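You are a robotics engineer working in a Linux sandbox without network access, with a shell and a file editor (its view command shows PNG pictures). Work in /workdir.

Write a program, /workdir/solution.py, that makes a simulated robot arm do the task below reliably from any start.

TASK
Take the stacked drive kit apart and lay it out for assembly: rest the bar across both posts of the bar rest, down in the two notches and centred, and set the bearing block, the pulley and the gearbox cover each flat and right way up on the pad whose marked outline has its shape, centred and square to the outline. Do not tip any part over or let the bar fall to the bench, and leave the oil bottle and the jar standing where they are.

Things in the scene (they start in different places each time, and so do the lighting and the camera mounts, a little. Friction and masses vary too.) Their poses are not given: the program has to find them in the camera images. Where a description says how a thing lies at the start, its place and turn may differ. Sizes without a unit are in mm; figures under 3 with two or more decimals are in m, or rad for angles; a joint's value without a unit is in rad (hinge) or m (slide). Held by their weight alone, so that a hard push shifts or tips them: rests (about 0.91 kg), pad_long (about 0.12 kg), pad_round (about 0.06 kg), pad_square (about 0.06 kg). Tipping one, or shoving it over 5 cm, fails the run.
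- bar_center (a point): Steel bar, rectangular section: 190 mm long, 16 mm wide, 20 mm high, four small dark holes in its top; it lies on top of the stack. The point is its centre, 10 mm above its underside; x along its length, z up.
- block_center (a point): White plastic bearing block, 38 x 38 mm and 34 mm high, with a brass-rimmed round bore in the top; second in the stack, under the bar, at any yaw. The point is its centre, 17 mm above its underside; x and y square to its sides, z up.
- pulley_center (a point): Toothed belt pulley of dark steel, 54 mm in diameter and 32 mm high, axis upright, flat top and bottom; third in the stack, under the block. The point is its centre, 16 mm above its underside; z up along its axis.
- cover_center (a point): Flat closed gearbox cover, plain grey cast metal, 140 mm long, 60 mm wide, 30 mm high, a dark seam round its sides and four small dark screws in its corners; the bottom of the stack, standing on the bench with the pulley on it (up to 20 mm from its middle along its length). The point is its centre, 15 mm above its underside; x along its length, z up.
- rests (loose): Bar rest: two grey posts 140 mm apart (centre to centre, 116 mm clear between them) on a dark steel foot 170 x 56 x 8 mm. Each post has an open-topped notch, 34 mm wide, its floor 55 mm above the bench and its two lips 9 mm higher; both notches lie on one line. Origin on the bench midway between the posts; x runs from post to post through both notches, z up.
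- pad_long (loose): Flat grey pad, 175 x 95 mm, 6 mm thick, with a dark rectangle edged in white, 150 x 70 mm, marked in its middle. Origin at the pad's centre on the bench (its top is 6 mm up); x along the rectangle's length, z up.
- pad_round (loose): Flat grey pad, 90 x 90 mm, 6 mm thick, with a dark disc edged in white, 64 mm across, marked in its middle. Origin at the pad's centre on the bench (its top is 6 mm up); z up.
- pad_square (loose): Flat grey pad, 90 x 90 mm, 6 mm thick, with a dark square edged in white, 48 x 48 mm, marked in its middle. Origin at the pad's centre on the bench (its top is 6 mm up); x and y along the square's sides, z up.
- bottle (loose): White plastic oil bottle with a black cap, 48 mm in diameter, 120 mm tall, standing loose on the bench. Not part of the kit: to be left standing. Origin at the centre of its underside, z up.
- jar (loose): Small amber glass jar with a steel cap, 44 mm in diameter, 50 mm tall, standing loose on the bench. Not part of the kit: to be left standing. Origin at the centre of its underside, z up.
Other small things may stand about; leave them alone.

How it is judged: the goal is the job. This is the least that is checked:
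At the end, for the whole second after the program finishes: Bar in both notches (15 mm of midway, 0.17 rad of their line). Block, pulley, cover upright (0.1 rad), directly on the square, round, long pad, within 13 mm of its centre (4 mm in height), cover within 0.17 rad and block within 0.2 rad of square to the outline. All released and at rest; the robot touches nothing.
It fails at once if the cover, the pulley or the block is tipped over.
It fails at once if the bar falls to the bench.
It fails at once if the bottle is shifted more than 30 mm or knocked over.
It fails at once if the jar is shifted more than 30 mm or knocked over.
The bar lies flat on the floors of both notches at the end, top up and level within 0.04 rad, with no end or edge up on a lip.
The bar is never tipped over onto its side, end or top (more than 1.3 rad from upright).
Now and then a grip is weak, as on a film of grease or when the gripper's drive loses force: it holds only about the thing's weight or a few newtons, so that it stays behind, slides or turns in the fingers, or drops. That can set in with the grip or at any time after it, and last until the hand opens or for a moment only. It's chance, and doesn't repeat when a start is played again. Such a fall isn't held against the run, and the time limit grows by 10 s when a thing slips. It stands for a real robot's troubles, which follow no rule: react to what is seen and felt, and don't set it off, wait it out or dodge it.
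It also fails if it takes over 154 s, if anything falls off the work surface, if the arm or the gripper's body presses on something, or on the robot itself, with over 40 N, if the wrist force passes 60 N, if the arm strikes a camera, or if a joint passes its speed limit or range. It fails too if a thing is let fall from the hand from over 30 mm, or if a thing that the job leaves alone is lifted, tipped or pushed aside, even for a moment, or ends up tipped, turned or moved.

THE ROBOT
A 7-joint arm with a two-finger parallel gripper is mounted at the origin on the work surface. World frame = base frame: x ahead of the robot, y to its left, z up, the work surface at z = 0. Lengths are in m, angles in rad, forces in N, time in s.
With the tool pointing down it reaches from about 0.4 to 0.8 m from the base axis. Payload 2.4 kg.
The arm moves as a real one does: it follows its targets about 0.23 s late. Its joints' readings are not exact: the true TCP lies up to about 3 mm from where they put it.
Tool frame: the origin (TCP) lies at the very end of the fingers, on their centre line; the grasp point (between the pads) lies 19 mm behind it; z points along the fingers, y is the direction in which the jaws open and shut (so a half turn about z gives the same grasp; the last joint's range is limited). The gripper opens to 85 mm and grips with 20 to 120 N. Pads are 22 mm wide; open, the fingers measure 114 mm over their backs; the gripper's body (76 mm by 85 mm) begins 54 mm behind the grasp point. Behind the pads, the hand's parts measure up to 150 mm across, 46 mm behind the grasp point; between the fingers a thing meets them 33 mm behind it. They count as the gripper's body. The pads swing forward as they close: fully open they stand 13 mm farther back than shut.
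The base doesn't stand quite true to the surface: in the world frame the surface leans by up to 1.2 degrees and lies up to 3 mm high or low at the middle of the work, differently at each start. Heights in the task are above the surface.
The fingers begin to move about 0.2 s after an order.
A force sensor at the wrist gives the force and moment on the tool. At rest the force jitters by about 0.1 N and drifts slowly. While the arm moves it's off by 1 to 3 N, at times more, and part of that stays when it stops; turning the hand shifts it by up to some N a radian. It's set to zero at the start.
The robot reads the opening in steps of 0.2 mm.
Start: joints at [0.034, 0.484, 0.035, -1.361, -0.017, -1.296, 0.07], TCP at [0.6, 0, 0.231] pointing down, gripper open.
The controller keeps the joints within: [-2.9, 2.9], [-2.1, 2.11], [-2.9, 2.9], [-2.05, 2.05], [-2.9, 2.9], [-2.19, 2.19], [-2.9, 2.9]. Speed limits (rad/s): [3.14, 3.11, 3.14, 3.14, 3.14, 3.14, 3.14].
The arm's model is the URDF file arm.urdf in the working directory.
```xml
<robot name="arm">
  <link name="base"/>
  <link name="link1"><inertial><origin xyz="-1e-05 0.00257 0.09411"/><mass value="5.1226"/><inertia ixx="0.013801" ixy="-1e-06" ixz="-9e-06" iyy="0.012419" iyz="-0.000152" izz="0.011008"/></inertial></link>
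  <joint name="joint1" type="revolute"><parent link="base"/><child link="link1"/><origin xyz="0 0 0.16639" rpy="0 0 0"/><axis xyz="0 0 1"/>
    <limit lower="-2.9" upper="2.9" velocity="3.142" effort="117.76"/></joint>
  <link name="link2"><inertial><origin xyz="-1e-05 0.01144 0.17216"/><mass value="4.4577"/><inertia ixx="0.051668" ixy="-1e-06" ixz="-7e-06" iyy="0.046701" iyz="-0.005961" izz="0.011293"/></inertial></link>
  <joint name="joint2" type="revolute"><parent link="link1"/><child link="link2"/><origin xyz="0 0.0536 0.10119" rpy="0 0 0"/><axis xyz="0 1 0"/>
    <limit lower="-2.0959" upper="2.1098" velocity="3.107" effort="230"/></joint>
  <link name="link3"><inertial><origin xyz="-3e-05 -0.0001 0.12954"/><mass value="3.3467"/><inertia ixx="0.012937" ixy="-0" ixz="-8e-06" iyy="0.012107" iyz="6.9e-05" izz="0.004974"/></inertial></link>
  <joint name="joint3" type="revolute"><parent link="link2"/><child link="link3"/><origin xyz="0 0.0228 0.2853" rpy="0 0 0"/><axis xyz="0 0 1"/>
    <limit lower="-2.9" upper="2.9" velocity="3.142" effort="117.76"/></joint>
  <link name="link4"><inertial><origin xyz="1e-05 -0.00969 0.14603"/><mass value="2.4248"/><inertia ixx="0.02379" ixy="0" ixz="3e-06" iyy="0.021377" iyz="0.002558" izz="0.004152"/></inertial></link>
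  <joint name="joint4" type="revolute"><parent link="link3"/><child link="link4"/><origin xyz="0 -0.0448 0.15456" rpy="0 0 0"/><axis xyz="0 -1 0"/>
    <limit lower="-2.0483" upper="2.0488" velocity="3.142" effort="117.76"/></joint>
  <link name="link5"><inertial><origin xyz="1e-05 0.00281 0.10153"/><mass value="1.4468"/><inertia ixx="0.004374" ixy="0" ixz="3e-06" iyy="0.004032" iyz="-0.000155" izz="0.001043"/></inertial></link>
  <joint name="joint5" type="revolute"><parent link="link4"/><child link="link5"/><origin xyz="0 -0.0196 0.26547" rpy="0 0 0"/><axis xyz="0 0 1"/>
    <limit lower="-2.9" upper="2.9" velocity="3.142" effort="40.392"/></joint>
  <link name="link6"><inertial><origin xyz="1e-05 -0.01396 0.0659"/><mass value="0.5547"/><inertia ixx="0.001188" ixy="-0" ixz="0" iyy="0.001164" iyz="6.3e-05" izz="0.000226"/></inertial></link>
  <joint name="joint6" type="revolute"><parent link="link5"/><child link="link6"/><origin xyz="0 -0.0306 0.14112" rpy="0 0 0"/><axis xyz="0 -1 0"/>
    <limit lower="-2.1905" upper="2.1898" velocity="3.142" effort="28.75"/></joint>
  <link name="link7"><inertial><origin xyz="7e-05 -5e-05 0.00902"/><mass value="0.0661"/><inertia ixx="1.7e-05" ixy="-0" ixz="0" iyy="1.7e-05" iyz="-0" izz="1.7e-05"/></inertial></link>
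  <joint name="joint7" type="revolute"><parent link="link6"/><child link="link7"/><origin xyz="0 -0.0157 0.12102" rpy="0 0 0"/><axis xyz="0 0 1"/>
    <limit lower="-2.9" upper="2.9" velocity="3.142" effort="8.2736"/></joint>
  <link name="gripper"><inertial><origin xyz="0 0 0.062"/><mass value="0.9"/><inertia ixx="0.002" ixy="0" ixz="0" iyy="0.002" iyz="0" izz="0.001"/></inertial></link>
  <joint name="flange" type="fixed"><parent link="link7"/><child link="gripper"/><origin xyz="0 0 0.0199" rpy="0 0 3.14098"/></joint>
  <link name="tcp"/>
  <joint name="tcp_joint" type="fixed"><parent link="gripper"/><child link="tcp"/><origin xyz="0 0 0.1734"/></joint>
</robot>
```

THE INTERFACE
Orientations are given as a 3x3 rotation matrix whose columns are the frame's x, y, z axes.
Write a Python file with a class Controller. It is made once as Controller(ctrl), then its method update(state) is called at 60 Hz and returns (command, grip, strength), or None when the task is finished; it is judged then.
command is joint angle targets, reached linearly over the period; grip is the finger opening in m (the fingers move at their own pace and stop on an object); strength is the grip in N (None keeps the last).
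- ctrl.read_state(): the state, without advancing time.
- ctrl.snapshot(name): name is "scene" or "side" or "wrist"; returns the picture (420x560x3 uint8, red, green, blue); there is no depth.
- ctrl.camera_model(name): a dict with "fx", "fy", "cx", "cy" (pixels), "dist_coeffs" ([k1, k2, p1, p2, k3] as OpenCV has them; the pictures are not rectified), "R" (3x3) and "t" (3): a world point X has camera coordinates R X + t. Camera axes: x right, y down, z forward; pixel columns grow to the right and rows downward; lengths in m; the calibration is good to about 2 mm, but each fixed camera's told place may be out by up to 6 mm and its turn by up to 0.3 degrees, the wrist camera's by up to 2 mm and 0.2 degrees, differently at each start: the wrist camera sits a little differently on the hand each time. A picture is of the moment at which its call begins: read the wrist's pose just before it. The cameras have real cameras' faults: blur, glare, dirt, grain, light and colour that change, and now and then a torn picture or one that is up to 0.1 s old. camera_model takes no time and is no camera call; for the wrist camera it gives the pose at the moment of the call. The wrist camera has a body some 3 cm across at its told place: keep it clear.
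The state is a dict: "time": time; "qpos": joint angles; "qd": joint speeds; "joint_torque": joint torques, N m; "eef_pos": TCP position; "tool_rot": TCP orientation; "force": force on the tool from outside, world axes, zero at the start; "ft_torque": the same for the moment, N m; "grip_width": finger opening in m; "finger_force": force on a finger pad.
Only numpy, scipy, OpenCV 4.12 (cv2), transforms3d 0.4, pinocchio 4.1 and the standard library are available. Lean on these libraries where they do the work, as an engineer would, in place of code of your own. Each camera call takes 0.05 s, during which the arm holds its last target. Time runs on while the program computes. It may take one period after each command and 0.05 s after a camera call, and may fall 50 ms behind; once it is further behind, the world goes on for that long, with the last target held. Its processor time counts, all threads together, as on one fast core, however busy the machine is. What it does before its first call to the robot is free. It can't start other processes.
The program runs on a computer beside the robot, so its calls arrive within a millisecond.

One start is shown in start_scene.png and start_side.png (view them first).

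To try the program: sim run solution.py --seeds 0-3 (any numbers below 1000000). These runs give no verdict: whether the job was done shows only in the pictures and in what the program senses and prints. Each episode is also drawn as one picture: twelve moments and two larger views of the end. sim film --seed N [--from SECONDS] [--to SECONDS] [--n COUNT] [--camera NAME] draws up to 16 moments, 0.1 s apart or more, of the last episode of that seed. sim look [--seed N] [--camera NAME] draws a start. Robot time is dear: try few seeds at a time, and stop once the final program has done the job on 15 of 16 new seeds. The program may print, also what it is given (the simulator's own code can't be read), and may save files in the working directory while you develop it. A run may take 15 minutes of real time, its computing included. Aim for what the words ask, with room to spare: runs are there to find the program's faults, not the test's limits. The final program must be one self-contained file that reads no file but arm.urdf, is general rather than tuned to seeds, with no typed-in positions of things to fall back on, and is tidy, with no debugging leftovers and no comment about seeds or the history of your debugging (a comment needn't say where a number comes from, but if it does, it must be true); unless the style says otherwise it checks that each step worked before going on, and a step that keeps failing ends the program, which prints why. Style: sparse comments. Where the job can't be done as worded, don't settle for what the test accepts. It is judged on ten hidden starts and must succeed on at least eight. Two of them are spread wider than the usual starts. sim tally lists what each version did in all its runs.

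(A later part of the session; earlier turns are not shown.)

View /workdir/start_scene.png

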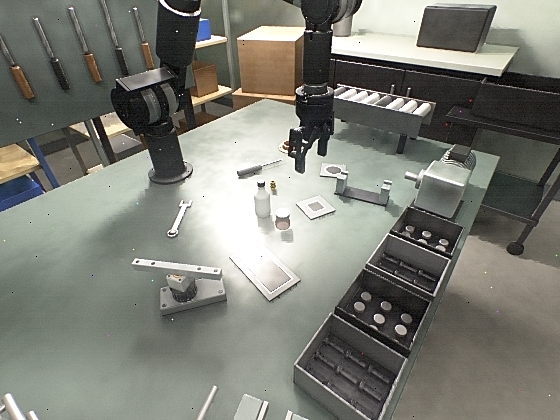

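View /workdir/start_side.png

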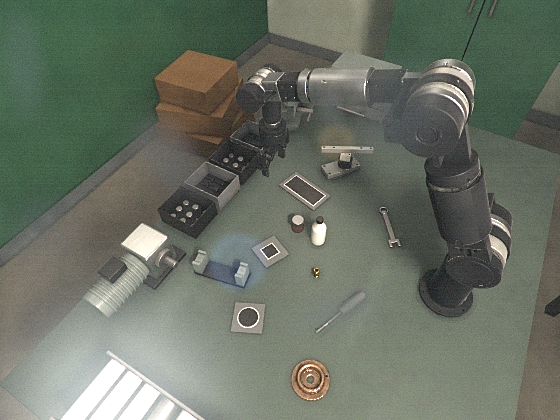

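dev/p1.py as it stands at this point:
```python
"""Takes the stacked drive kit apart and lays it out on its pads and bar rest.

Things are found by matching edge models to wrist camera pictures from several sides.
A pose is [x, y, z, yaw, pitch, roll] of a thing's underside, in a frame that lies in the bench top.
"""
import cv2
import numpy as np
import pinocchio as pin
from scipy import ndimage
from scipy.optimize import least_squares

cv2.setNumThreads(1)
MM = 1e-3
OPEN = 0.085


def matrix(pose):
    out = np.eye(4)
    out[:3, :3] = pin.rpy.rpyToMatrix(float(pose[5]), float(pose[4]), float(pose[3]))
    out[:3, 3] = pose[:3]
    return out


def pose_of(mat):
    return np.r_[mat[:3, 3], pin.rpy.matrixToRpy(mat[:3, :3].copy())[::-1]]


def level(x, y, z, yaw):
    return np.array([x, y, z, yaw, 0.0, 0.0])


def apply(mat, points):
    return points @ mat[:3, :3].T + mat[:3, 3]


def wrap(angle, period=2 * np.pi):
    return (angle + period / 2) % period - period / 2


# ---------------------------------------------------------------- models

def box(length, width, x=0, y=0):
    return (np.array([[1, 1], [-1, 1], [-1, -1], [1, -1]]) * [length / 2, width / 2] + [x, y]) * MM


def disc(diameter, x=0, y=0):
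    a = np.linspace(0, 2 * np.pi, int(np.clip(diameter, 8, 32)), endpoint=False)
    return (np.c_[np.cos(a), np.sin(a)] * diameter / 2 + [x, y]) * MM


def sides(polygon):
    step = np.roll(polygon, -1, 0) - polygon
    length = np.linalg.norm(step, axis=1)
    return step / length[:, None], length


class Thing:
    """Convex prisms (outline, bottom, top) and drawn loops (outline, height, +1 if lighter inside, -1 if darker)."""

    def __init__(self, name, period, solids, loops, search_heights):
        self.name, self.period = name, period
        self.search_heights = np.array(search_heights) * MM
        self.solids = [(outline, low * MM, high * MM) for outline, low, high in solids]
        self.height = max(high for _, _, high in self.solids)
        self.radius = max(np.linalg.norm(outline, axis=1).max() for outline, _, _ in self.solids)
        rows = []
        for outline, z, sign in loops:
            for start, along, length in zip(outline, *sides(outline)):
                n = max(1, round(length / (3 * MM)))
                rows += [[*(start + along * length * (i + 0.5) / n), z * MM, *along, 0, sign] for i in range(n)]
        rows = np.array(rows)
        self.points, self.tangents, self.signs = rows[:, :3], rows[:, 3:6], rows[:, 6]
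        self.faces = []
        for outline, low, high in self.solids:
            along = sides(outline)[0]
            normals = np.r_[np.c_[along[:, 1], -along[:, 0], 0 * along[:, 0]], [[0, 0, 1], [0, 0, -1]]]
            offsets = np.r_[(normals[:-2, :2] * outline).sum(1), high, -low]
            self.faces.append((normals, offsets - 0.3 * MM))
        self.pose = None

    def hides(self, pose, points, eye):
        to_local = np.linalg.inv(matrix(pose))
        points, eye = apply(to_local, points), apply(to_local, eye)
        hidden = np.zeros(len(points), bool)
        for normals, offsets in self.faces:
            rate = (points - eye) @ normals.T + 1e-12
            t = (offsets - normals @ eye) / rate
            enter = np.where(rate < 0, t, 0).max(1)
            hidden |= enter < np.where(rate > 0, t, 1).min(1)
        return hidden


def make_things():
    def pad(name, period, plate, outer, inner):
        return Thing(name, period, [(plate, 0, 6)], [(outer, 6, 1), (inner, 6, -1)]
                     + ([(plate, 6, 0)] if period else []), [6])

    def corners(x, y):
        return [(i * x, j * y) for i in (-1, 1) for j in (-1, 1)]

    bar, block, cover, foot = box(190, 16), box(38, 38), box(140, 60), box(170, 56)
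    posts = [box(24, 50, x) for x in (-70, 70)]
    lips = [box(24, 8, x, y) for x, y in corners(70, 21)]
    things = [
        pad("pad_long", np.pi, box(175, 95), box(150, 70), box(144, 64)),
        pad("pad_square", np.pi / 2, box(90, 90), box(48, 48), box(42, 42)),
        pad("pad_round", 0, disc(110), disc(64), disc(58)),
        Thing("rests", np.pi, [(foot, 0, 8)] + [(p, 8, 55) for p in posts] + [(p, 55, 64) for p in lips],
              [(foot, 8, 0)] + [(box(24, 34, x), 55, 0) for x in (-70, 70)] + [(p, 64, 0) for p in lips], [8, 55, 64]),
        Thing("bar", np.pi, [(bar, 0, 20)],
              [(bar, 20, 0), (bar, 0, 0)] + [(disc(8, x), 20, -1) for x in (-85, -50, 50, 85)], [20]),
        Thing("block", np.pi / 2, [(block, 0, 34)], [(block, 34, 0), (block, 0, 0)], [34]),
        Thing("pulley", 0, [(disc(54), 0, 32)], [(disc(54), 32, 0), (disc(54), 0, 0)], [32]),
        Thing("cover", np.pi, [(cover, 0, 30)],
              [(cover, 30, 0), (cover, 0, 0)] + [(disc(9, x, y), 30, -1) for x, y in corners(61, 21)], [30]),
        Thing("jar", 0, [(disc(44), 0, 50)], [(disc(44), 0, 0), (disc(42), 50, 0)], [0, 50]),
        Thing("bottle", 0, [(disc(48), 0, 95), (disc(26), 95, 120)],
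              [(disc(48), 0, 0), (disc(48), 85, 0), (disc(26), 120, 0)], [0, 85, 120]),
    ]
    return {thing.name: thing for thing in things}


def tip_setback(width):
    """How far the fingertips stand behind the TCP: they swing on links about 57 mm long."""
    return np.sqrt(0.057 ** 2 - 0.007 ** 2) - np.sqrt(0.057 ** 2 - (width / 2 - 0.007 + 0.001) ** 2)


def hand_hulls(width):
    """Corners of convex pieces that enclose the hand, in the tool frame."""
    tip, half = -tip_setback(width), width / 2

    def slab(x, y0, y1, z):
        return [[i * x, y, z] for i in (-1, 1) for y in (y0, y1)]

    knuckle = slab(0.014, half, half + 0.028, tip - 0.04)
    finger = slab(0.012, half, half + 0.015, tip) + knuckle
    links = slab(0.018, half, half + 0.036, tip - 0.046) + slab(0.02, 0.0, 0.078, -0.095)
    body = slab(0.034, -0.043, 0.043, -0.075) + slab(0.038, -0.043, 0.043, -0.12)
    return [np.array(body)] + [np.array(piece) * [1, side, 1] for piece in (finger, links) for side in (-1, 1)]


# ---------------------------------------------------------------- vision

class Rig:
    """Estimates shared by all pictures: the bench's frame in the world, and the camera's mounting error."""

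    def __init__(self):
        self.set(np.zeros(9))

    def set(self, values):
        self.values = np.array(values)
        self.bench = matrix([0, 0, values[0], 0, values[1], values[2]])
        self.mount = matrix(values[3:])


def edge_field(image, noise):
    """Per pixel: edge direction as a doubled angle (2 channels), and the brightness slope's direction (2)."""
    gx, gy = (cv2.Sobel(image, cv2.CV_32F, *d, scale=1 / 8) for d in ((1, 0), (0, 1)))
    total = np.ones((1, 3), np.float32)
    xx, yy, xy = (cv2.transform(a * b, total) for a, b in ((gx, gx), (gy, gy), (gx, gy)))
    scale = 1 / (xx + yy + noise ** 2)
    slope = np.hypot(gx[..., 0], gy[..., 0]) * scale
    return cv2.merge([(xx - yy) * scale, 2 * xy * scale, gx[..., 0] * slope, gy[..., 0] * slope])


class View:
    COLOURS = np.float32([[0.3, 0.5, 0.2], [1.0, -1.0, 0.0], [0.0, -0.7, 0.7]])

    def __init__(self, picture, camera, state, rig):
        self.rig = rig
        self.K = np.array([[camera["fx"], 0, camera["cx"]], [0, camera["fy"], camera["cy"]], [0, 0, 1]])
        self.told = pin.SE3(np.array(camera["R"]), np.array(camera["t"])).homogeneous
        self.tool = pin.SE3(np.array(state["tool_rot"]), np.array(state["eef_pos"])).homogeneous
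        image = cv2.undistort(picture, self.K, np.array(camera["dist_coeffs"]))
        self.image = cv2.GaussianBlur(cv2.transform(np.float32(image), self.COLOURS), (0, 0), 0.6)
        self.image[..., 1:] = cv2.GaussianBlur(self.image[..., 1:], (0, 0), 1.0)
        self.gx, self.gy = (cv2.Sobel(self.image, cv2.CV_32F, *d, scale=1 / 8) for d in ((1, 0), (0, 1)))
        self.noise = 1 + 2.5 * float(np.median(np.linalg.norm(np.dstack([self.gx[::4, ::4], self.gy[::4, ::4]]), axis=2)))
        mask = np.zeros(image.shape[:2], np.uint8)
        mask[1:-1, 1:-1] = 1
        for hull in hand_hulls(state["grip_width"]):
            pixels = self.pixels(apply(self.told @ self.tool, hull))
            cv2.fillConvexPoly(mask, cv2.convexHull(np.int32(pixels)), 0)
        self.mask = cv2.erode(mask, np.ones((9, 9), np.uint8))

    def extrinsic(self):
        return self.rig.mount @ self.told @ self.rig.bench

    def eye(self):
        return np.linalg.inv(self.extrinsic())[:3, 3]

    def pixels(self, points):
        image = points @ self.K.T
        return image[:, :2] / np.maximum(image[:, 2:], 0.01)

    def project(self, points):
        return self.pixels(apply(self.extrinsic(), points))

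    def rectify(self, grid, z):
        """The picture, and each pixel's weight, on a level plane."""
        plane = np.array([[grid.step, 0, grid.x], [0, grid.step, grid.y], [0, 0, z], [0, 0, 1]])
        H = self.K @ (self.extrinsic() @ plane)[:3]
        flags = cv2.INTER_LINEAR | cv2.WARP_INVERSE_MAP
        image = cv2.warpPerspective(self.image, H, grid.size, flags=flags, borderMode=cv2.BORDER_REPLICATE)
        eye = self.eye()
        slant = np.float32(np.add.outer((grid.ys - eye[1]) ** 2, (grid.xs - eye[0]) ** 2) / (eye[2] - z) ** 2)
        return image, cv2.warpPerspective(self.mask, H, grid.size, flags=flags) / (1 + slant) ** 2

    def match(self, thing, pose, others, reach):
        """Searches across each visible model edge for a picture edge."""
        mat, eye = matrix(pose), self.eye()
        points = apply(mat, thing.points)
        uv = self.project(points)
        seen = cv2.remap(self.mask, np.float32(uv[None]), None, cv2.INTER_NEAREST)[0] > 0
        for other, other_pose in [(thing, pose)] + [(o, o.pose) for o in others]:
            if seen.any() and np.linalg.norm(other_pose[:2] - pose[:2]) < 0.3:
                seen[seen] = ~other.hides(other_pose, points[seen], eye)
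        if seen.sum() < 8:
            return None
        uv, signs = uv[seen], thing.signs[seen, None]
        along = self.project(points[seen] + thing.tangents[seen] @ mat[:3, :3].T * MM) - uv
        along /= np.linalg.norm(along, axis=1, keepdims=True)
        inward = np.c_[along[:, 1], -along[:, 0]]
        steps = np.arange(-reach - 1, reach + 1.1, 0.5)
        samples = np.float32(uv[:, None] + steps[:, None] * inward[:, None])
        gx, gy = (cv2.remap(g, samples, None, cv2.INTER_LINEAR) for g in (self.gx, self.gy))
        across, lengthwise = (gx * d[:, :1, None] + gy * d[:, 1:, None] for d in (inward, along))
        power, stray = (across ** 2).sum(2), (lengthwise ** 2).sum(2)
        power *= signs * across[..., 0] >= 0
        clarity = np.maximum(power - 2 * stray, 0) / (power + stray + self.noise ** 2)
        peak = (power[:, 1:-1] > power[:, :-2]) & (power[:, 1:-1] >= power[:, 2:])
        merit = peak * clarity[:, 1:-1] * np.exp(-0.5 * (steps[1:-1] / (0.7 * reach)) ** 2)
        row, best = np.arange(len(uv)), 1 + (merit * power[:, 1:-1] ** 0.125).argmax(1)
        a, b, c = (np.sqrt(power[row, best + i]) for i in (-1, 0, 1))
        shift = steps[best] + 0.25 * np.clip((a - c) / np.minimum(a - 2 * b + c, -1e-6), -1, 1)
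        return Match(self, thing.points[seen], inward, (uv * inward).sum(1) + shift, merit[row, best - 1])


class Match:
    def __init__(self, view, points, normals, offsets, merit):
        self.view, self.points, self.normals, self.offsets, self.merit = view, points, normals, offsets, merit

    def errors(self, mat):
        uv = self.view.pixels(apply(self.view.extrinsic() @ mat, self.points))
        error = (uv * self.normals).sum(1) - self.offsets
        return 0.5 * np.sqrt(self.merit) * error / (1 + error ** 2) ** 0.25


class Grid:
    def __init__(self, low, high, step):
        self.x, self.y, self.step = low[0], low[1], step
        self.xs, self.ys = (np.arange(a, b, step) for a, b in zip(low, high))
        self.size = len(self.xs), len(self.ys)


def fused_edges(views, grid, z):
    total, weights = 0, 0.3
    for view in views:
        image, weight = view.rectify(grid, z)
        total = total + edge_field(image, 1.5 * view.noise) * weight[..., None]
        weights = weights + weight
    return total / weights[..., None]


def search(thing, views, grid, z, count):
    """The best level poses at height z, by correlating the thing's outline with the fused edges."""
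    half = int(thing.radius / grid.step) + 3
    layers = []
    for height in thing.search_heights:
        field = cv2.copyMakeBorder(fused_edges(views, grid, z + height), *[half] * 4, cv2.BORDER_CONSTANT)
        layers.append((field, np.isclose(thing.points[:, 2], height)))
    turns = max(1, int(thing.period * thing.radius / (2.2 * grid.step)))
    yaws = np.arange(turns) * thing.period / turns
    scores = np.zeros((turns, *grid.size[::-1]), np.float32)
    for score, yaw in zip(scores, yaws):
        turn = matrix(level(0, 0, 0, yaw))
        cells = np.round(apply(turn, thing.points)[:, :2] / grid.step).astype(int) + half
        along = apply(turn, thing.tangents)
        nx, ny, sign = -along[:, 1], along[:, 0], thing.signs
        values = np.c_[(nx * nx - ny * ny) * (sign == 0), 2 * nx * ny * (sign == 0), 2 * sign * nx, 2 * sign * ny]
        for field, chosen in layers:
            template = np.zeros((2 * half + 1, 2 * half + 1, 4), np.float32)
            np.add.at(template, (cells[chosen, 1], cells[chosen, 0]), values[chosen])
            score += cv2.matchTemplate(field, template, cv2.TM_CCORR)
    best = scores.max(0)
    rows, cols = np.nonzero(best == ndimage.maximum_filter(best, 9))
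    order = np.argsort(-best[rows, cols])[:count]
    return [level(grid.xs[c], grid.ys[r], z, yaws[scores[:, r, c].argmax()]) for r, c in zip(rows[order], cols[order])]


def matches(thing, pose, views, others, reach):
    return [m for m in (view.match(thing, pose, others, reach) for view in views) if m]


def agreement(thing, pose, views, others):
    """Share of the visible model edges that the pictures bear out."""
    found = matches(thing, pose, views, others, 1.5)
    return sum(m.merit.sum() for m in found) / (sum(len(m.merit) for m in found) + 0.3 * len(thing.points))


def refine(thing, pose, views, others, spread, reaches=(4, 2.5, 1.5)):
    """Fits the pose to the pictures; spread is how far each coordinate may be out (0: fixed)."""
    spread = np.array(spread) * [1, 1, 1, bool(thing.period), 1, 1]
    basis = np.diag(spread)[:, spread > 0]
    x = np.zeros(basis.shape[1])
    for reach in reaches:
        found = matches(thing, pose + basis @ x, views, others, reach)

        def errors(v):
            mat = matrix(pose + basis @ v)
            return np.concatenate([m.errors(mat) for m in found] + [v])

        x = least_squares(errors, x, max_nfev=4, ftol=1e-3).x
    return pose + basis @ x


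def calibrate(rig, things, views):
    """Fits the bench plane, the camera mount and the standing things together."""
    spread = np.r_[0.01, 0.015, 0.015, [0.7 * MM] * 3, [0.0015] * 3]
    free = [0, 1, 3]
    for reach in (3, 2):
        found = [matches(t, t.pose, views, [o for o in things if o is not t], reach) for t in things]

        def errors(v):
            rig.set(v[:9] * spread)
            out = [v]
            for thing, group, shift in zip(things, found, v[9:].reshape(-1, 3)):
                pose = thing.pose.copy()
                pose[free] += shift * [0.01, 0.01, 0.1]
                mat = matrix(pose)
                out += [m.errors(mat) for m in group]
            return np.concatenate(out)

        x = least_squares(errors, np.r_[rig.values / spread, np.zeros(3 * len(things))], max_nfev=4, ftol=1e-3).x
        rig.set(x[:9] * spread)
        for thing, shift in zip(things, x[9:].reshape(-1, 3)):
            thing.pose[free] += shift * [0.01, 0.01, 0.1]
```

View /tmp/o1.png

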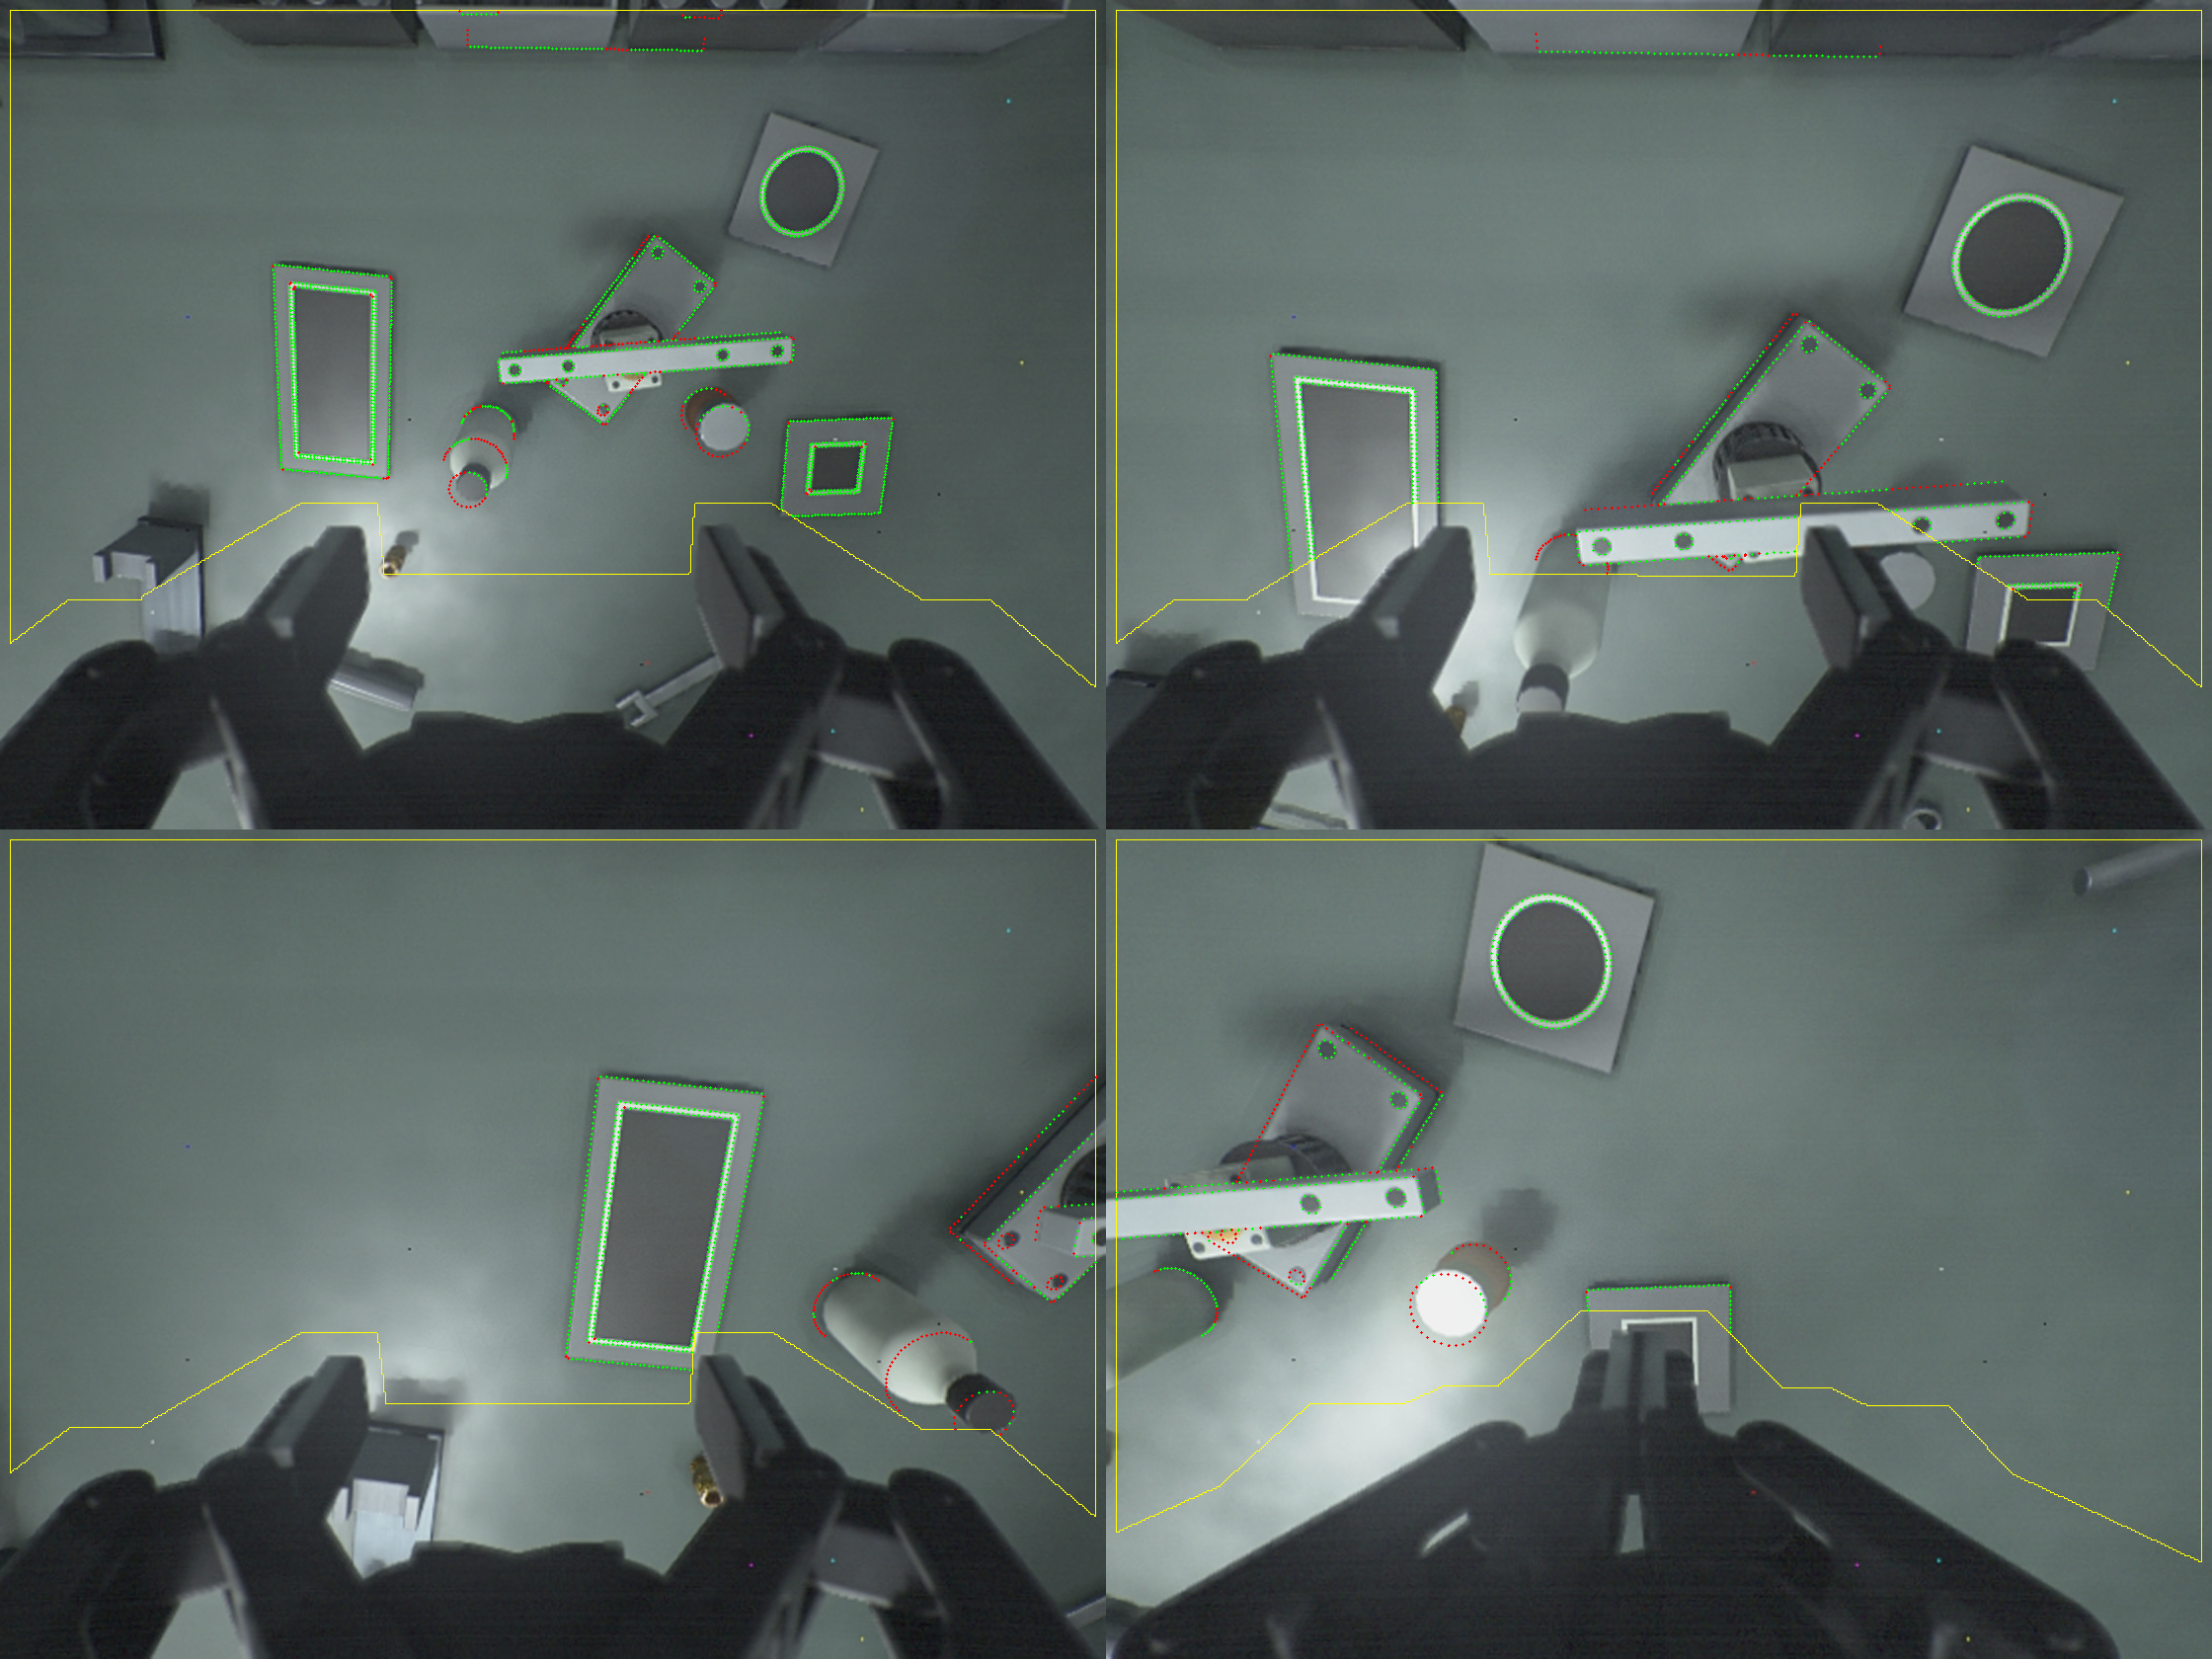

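```bash
cd /workdir; cat > dev/ikt.py <<'E'
import numpy as np, pinocchio as pin
np.set_printoptions(precision=2,suppress=True,linewidth=150)
m=pin.buildModelFromUrdf('arm.urdf'); d=m.createData(); f=m.getFrameId('tcp')
R=np.diag([1,-1,-1.])
def ik(p,q,q3):
    q=q.copy(); q[2]=q3; I=[0,1,3,4,5,6]
    for i in range(100):
        pin.framesForwardKinematics(m,d,q); M=d.oMf[f]
        e=np.r_[p-M.translation,pin.log3(R@M.rotation.T)]
        if np.abs(e).max()<1e-6: break
        J=pin.computeFrameJacobian(m,d,q,f,pin.LOCAL_WORLD_ALIGNED)[:,I]
        q[I]+=0.5*np.linalg.solve(J.T@J+1e-5*np.eye(6),J.T@e)
    return q
q0=np.array([0.034, 0.484, 0.035, -1.361, -0.017, -1.296, 0.07])
for r in (0.38,0.40,0.42,0.45):
  for q3 in (-1.2,-0.8,-0.4,0,0.4,0.8,1.2):
    print(r,q3,ik(np.array([r,0,0.005]),q0,q3))
for r,z in ((0.75,0.01),(0.75,0.2),(0.78,0.2),(0.8,0.1),(0.7,0.33),(0.64,0.34)): print(r,z,ik(np.array([r,0,z]),q0,0))
E
python dev/ikt.py
```

```text
0.38 -1.2 [ 0.86  1.14 -1.2  -1.95  1.26 -1.09 -0.94]
0.38 -0.8 [ 0.7   0.75 -0.8  -2.01  0.82 -0.74 -0.61]
0.38 -0.4 [ 0.42  0.53 -0.4  -2.1   0.37 -0.58 -0.24]
0.38 0 [ 0.09  0.41  0.   -2.21 -0.   -0.52  0.09]
0.38 0.4 [-0.26  0.35  0.4  -2.31 -0.27 -0.52  0.36]
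0.38 0.8 [-0.59  0.35  0.8  -2.4  -0.48 -0.55  0.6 ]
0.38 1.2 [-0.91  0.41  1.2  -2.46 -0.68 -0.64  0.84]
0.4 -1.2 [ 0.84  1.15 -1.2  -1.9   1.26 -1.11 -0.91]
0.4 -0.8 [ 0.68  0.78 -0.8  -1.96  0.82 -0.76 -0.61]
0.4 -0.4 [ 0.41  0.56 -0.4  -2.05  0.37 -0.6  -0.24]
0.4 0 [ 0.09  0.44  0.   -2.16 -0.   -0.55  0.09]
0.4 0.4 [-0.26  0.38  0.4  -2.26 -0.28 -0.55  0.36]
0.4 0.8 [-0.59  0.38  0.8  -2.34 -0.51 -0.58  0.6 ]
0.4 1.2 [-0.9   0.46  1.2  -2.41 -0.72 -0.68  0.85]
0.42 -1.2 [ 0.81  1.17 -1.2  -1.85  1.26 -1.13 -0.89]
0.42 -0.8 [ 0.66  0.81 -0.8  -1.9   0.82 -0.79 -0.6 ]
0.42 -0.4 [ 0.4   0.59 -0.4  -1.99  0.37 -0.63 -0.24]
0.42 0 [ 0.08  0.47  0.   -2.1  -0.   -0.57  0.08]
0.42 0.4 [-0.26  0.41  0.4  -2.2  -0.29 -0.57  0.36]
0.42 0.8 [-0.59  0.42  0.8  -2.29 -0.53 -0.62  0.61]
0.42 1.2 [-0.9   0.51  1.2  -2.36 -0.75 -0.73  0.86]
0.45 -1.2 [ 0.78  1.2  -1.2  -1.77  1.25 -1.16 -0.85]
0.45 -0.8 [ 0.64  0.85 -0.8  -1.82  0.82 -0.84 -0.58]
0.45 -0.4 [ 0.39  0.63 -0.4  -1.91  0.38 -0.67 -0.24]
0.45 0 [ 0.08  0.51  0.   -2.02 -0.   -0.61  0.08]
0.45 0.4 [-0.26  0.46  0.4  -2.12 -0.3  -0.62  0.36]
0.45 0.8 [-0.58  0.47  0.8  -2.21 -0.55 -0.67  0.61]
0.45 1.2 [-0.89  0.58  1.2  -2.28 -0.79 -0.8   0.87]
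0.75 0.01 [ 0.05  1.04  0.   -0.96 -0.   -1.15  0.05]
0.75 0.2 [ 0.05  0.9   0.   -0.74 -0.   -1.5   0.05]
0.78 0.2 [ 0.04  1.01  0.   -0.53 -0.   -1.6   0.04]
0.8 0.1 [ 0.04  1.12  0.   -0.57 -0.   -1.46  0.04]
0.7 0.33 [ 0.05  0.74  0.   -0.71 -0.   -1.7   0.05]
0.64 0.34 [ 0.05  0.56  0.   -0.98 -0.   -1.6   0.05]
```

```bash
cd /workdir; python - <<'E'
s=open('dev/p1.py').read()
a=s.index('    knuckle = slab'); b=s.index('    return [np.array(body)]')
s=s[:a]+'''    finger = slab(0.011, half, half + 0.009, tip) + slab(0.0135, half, half + 0.021, tip - 0.042)
    links = slab(0.014, half, half + 0.03, tip - 0.046) + slab(0.018, 0.016, 0.07, -0.09)
    body = slab(0.017, -0.04, 0.04, -0.076) + slab(0.038, -0.043, 0.043, -0.11)
'''+s[b:]
s=s.replace('np.ones((9, 9), np.uint8)','np.ones((7, 7), np.uint8)').replace('(disc(42), 50, 0)','(disc(38), 50, 0)').replace('(disc(26), 120, 0)','(disc(24), 120, 0)')
s=s.replace('[0.7 * MM] * 3, [0.0015] * 3]','[0.7 * MM] * 3, [0.002] * 3]')
open('dev/p1.py','w').write(s)
E
cat > dev/collect2.py <<'E'
import numpy as np, pinocchio as pin, pickle, os, time
class Controller:
    def __init__(s,ctrl):
        s.m=pin.buildModelFromUrdf('arm.urdf'); s.d=s.m.createData(); s.f=s.m.getFrameId('tcp')
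        s.c=ctrl; s.st=ctrl.read_state(); s.q=np.array(s.st['qpos']); s.g=0.085
        s.gen=s.run(); s.shots=[]; s.log=[]
    def ik(s,p,R,q):
        q=q.copy(); q[2]=-0.85*np.clip((0.55-np.hypot(*p[:2]))/0.18,0,1.2); I=[0,1,3,4,5,6]
        for i in range(30):
            pin.framesForwardKinematics(s.m,s.d,q); M=s.d.oMf[s.f]
            e=np.r_[p-M.translation,pin.log3(R@M.rotation.T)]
            if np.abs(e).max()<1e-5: break
            J=pin.computeFrameJacobian(s.m,s.d,q,s.f,pin.LOCAL_WORLD_ALIGNED)[:,I]
            q[I]+=np.linalg.solve(J.T@J+1e-5*np.eye(6),J.T@e)
        return q
    def move(s,p,yaw,T):
        pin.framesForwardKinematics(s.m,s.d,s.q); M=s.d.oMf[s.f].copy()
        c,sn=np.cos(yaw),np.sin(yaw); R=np.array([[c,sn,0],[sn,-c,0],[0,0,-1.]])
        w=pin.log3(R@M.rotation.T); n=int(T*60)
        for i in range(1,n+1):
            u=i/n; u=u**3*(10-15*u+6*u*u)
            s.q=s.ik(M.translation+u*(np.array(p)-M.translation),pin.exp3(w*u)@M.rotation,s.q); yield
        for i in range(32): yield
    def shot(s,n):
        st=s.c.read_state(); m=s.c.camera_model(n); im=s.c.snapshot(n)
        s.shots.append(dict(name=n,cam=m,img=im,st=st))
    def run(s):
        s.shot('wrist')
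        for a,r,dy in [(-0.4,.62,0.3),(-0.85,.5,-0.3),(-0.4,.44,-0.5),(0,.52,0),(0.4,.44,0.5),(0.85,.5,0.3),(0.4,.62,-0.3)]:
            yield from s.move((r*np.cos(a),r*np.sin(a),0.31),a+dy,1.15); s.shot('wrist'); yield
        k=os.getpid()
        pickle.dump(dict(shots=s.shots,log=s.log),open('data/t%d.pkl'%k,'wb')); print('file',k)
    def update(s,st):
        s.st=st
        try: next(s.gen)
        except StopIteration: return None
        return s.q,s.g,40
E
cat > dev/ren.py <<'E'
import sys,re,os
seed=None
for l in sys.stdin:
    print(l,end='') if 'drawn' not in l or len(sys.argv)>2 else None
    m=re.match(r'seed (\d+):',l)
    if m: seed=m[1]
    m=re.match(r'\s+file (\d+)',l)
    if m: os.rename(f'data/t{m[1]}.pkl',f'data/{sys.argv[1]}{seed}.pkl')
E
sim run dev/collect2.py --seeds 0,6-12 | python dev/ren.py d | grep -v printed
```

```text
seed 0: ran (13.6 s)
  peaks (forces smoothed over 0.04 s; joint_speed as a share of its limit): {'wrist_N': 1.11, 'joint_speed': 0.38}
    file 9397
seed 6: ran (13.6 s)
  peaks (forces smoothed over 0.04 s; joint_speed as a share of its limit): {'wrist_N': 1.11, 'joint_speed': 0.38}
    file 9401
seed 7: ran (13.6 s)
  peaks (forces smoothed over 0.04 s; joint_speed as a share of its limit): {'wrist_N': 1.11, 'joint_speed': 0.38}
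    file 9402
seed 8: ran (13.6 s)
  peaks (forces smoothed over 0.04 s; joint_speed as a share of its limit): {'wrist_N': 1.11, 'joint_speed': 0.38}
    file 9398
seed 9: ran (13.6 s)
  peaks (forces smoothed over 0.04 s; joint_speed as a share of its limit): {'wrist_N': 1.11, 'joint_speed': 0.38}
    file 11085
seed 10: ran (13.6 s)
  peaks (forces smoothed over 0.04 s; joint_speed as a share of its limit): {'wrist_N': 1.11, 'joint_speed': 0.38}
    file 11088
seed 11: ran (13.6 s)
  peaks (forces smoothed over 0.04 s; joint_speed as a share of its limit): {'wrist_N': 1.11, 'joint_speed': 0.38}
    file 11091
seed 12: ran (13.6 s)
  peaks (forces smoothed over 0.04 s; joint_speed as a share of its limit): {'wrist_N': 1.11, 'joint_speed': 0.38}
    file 11093
8 run
```

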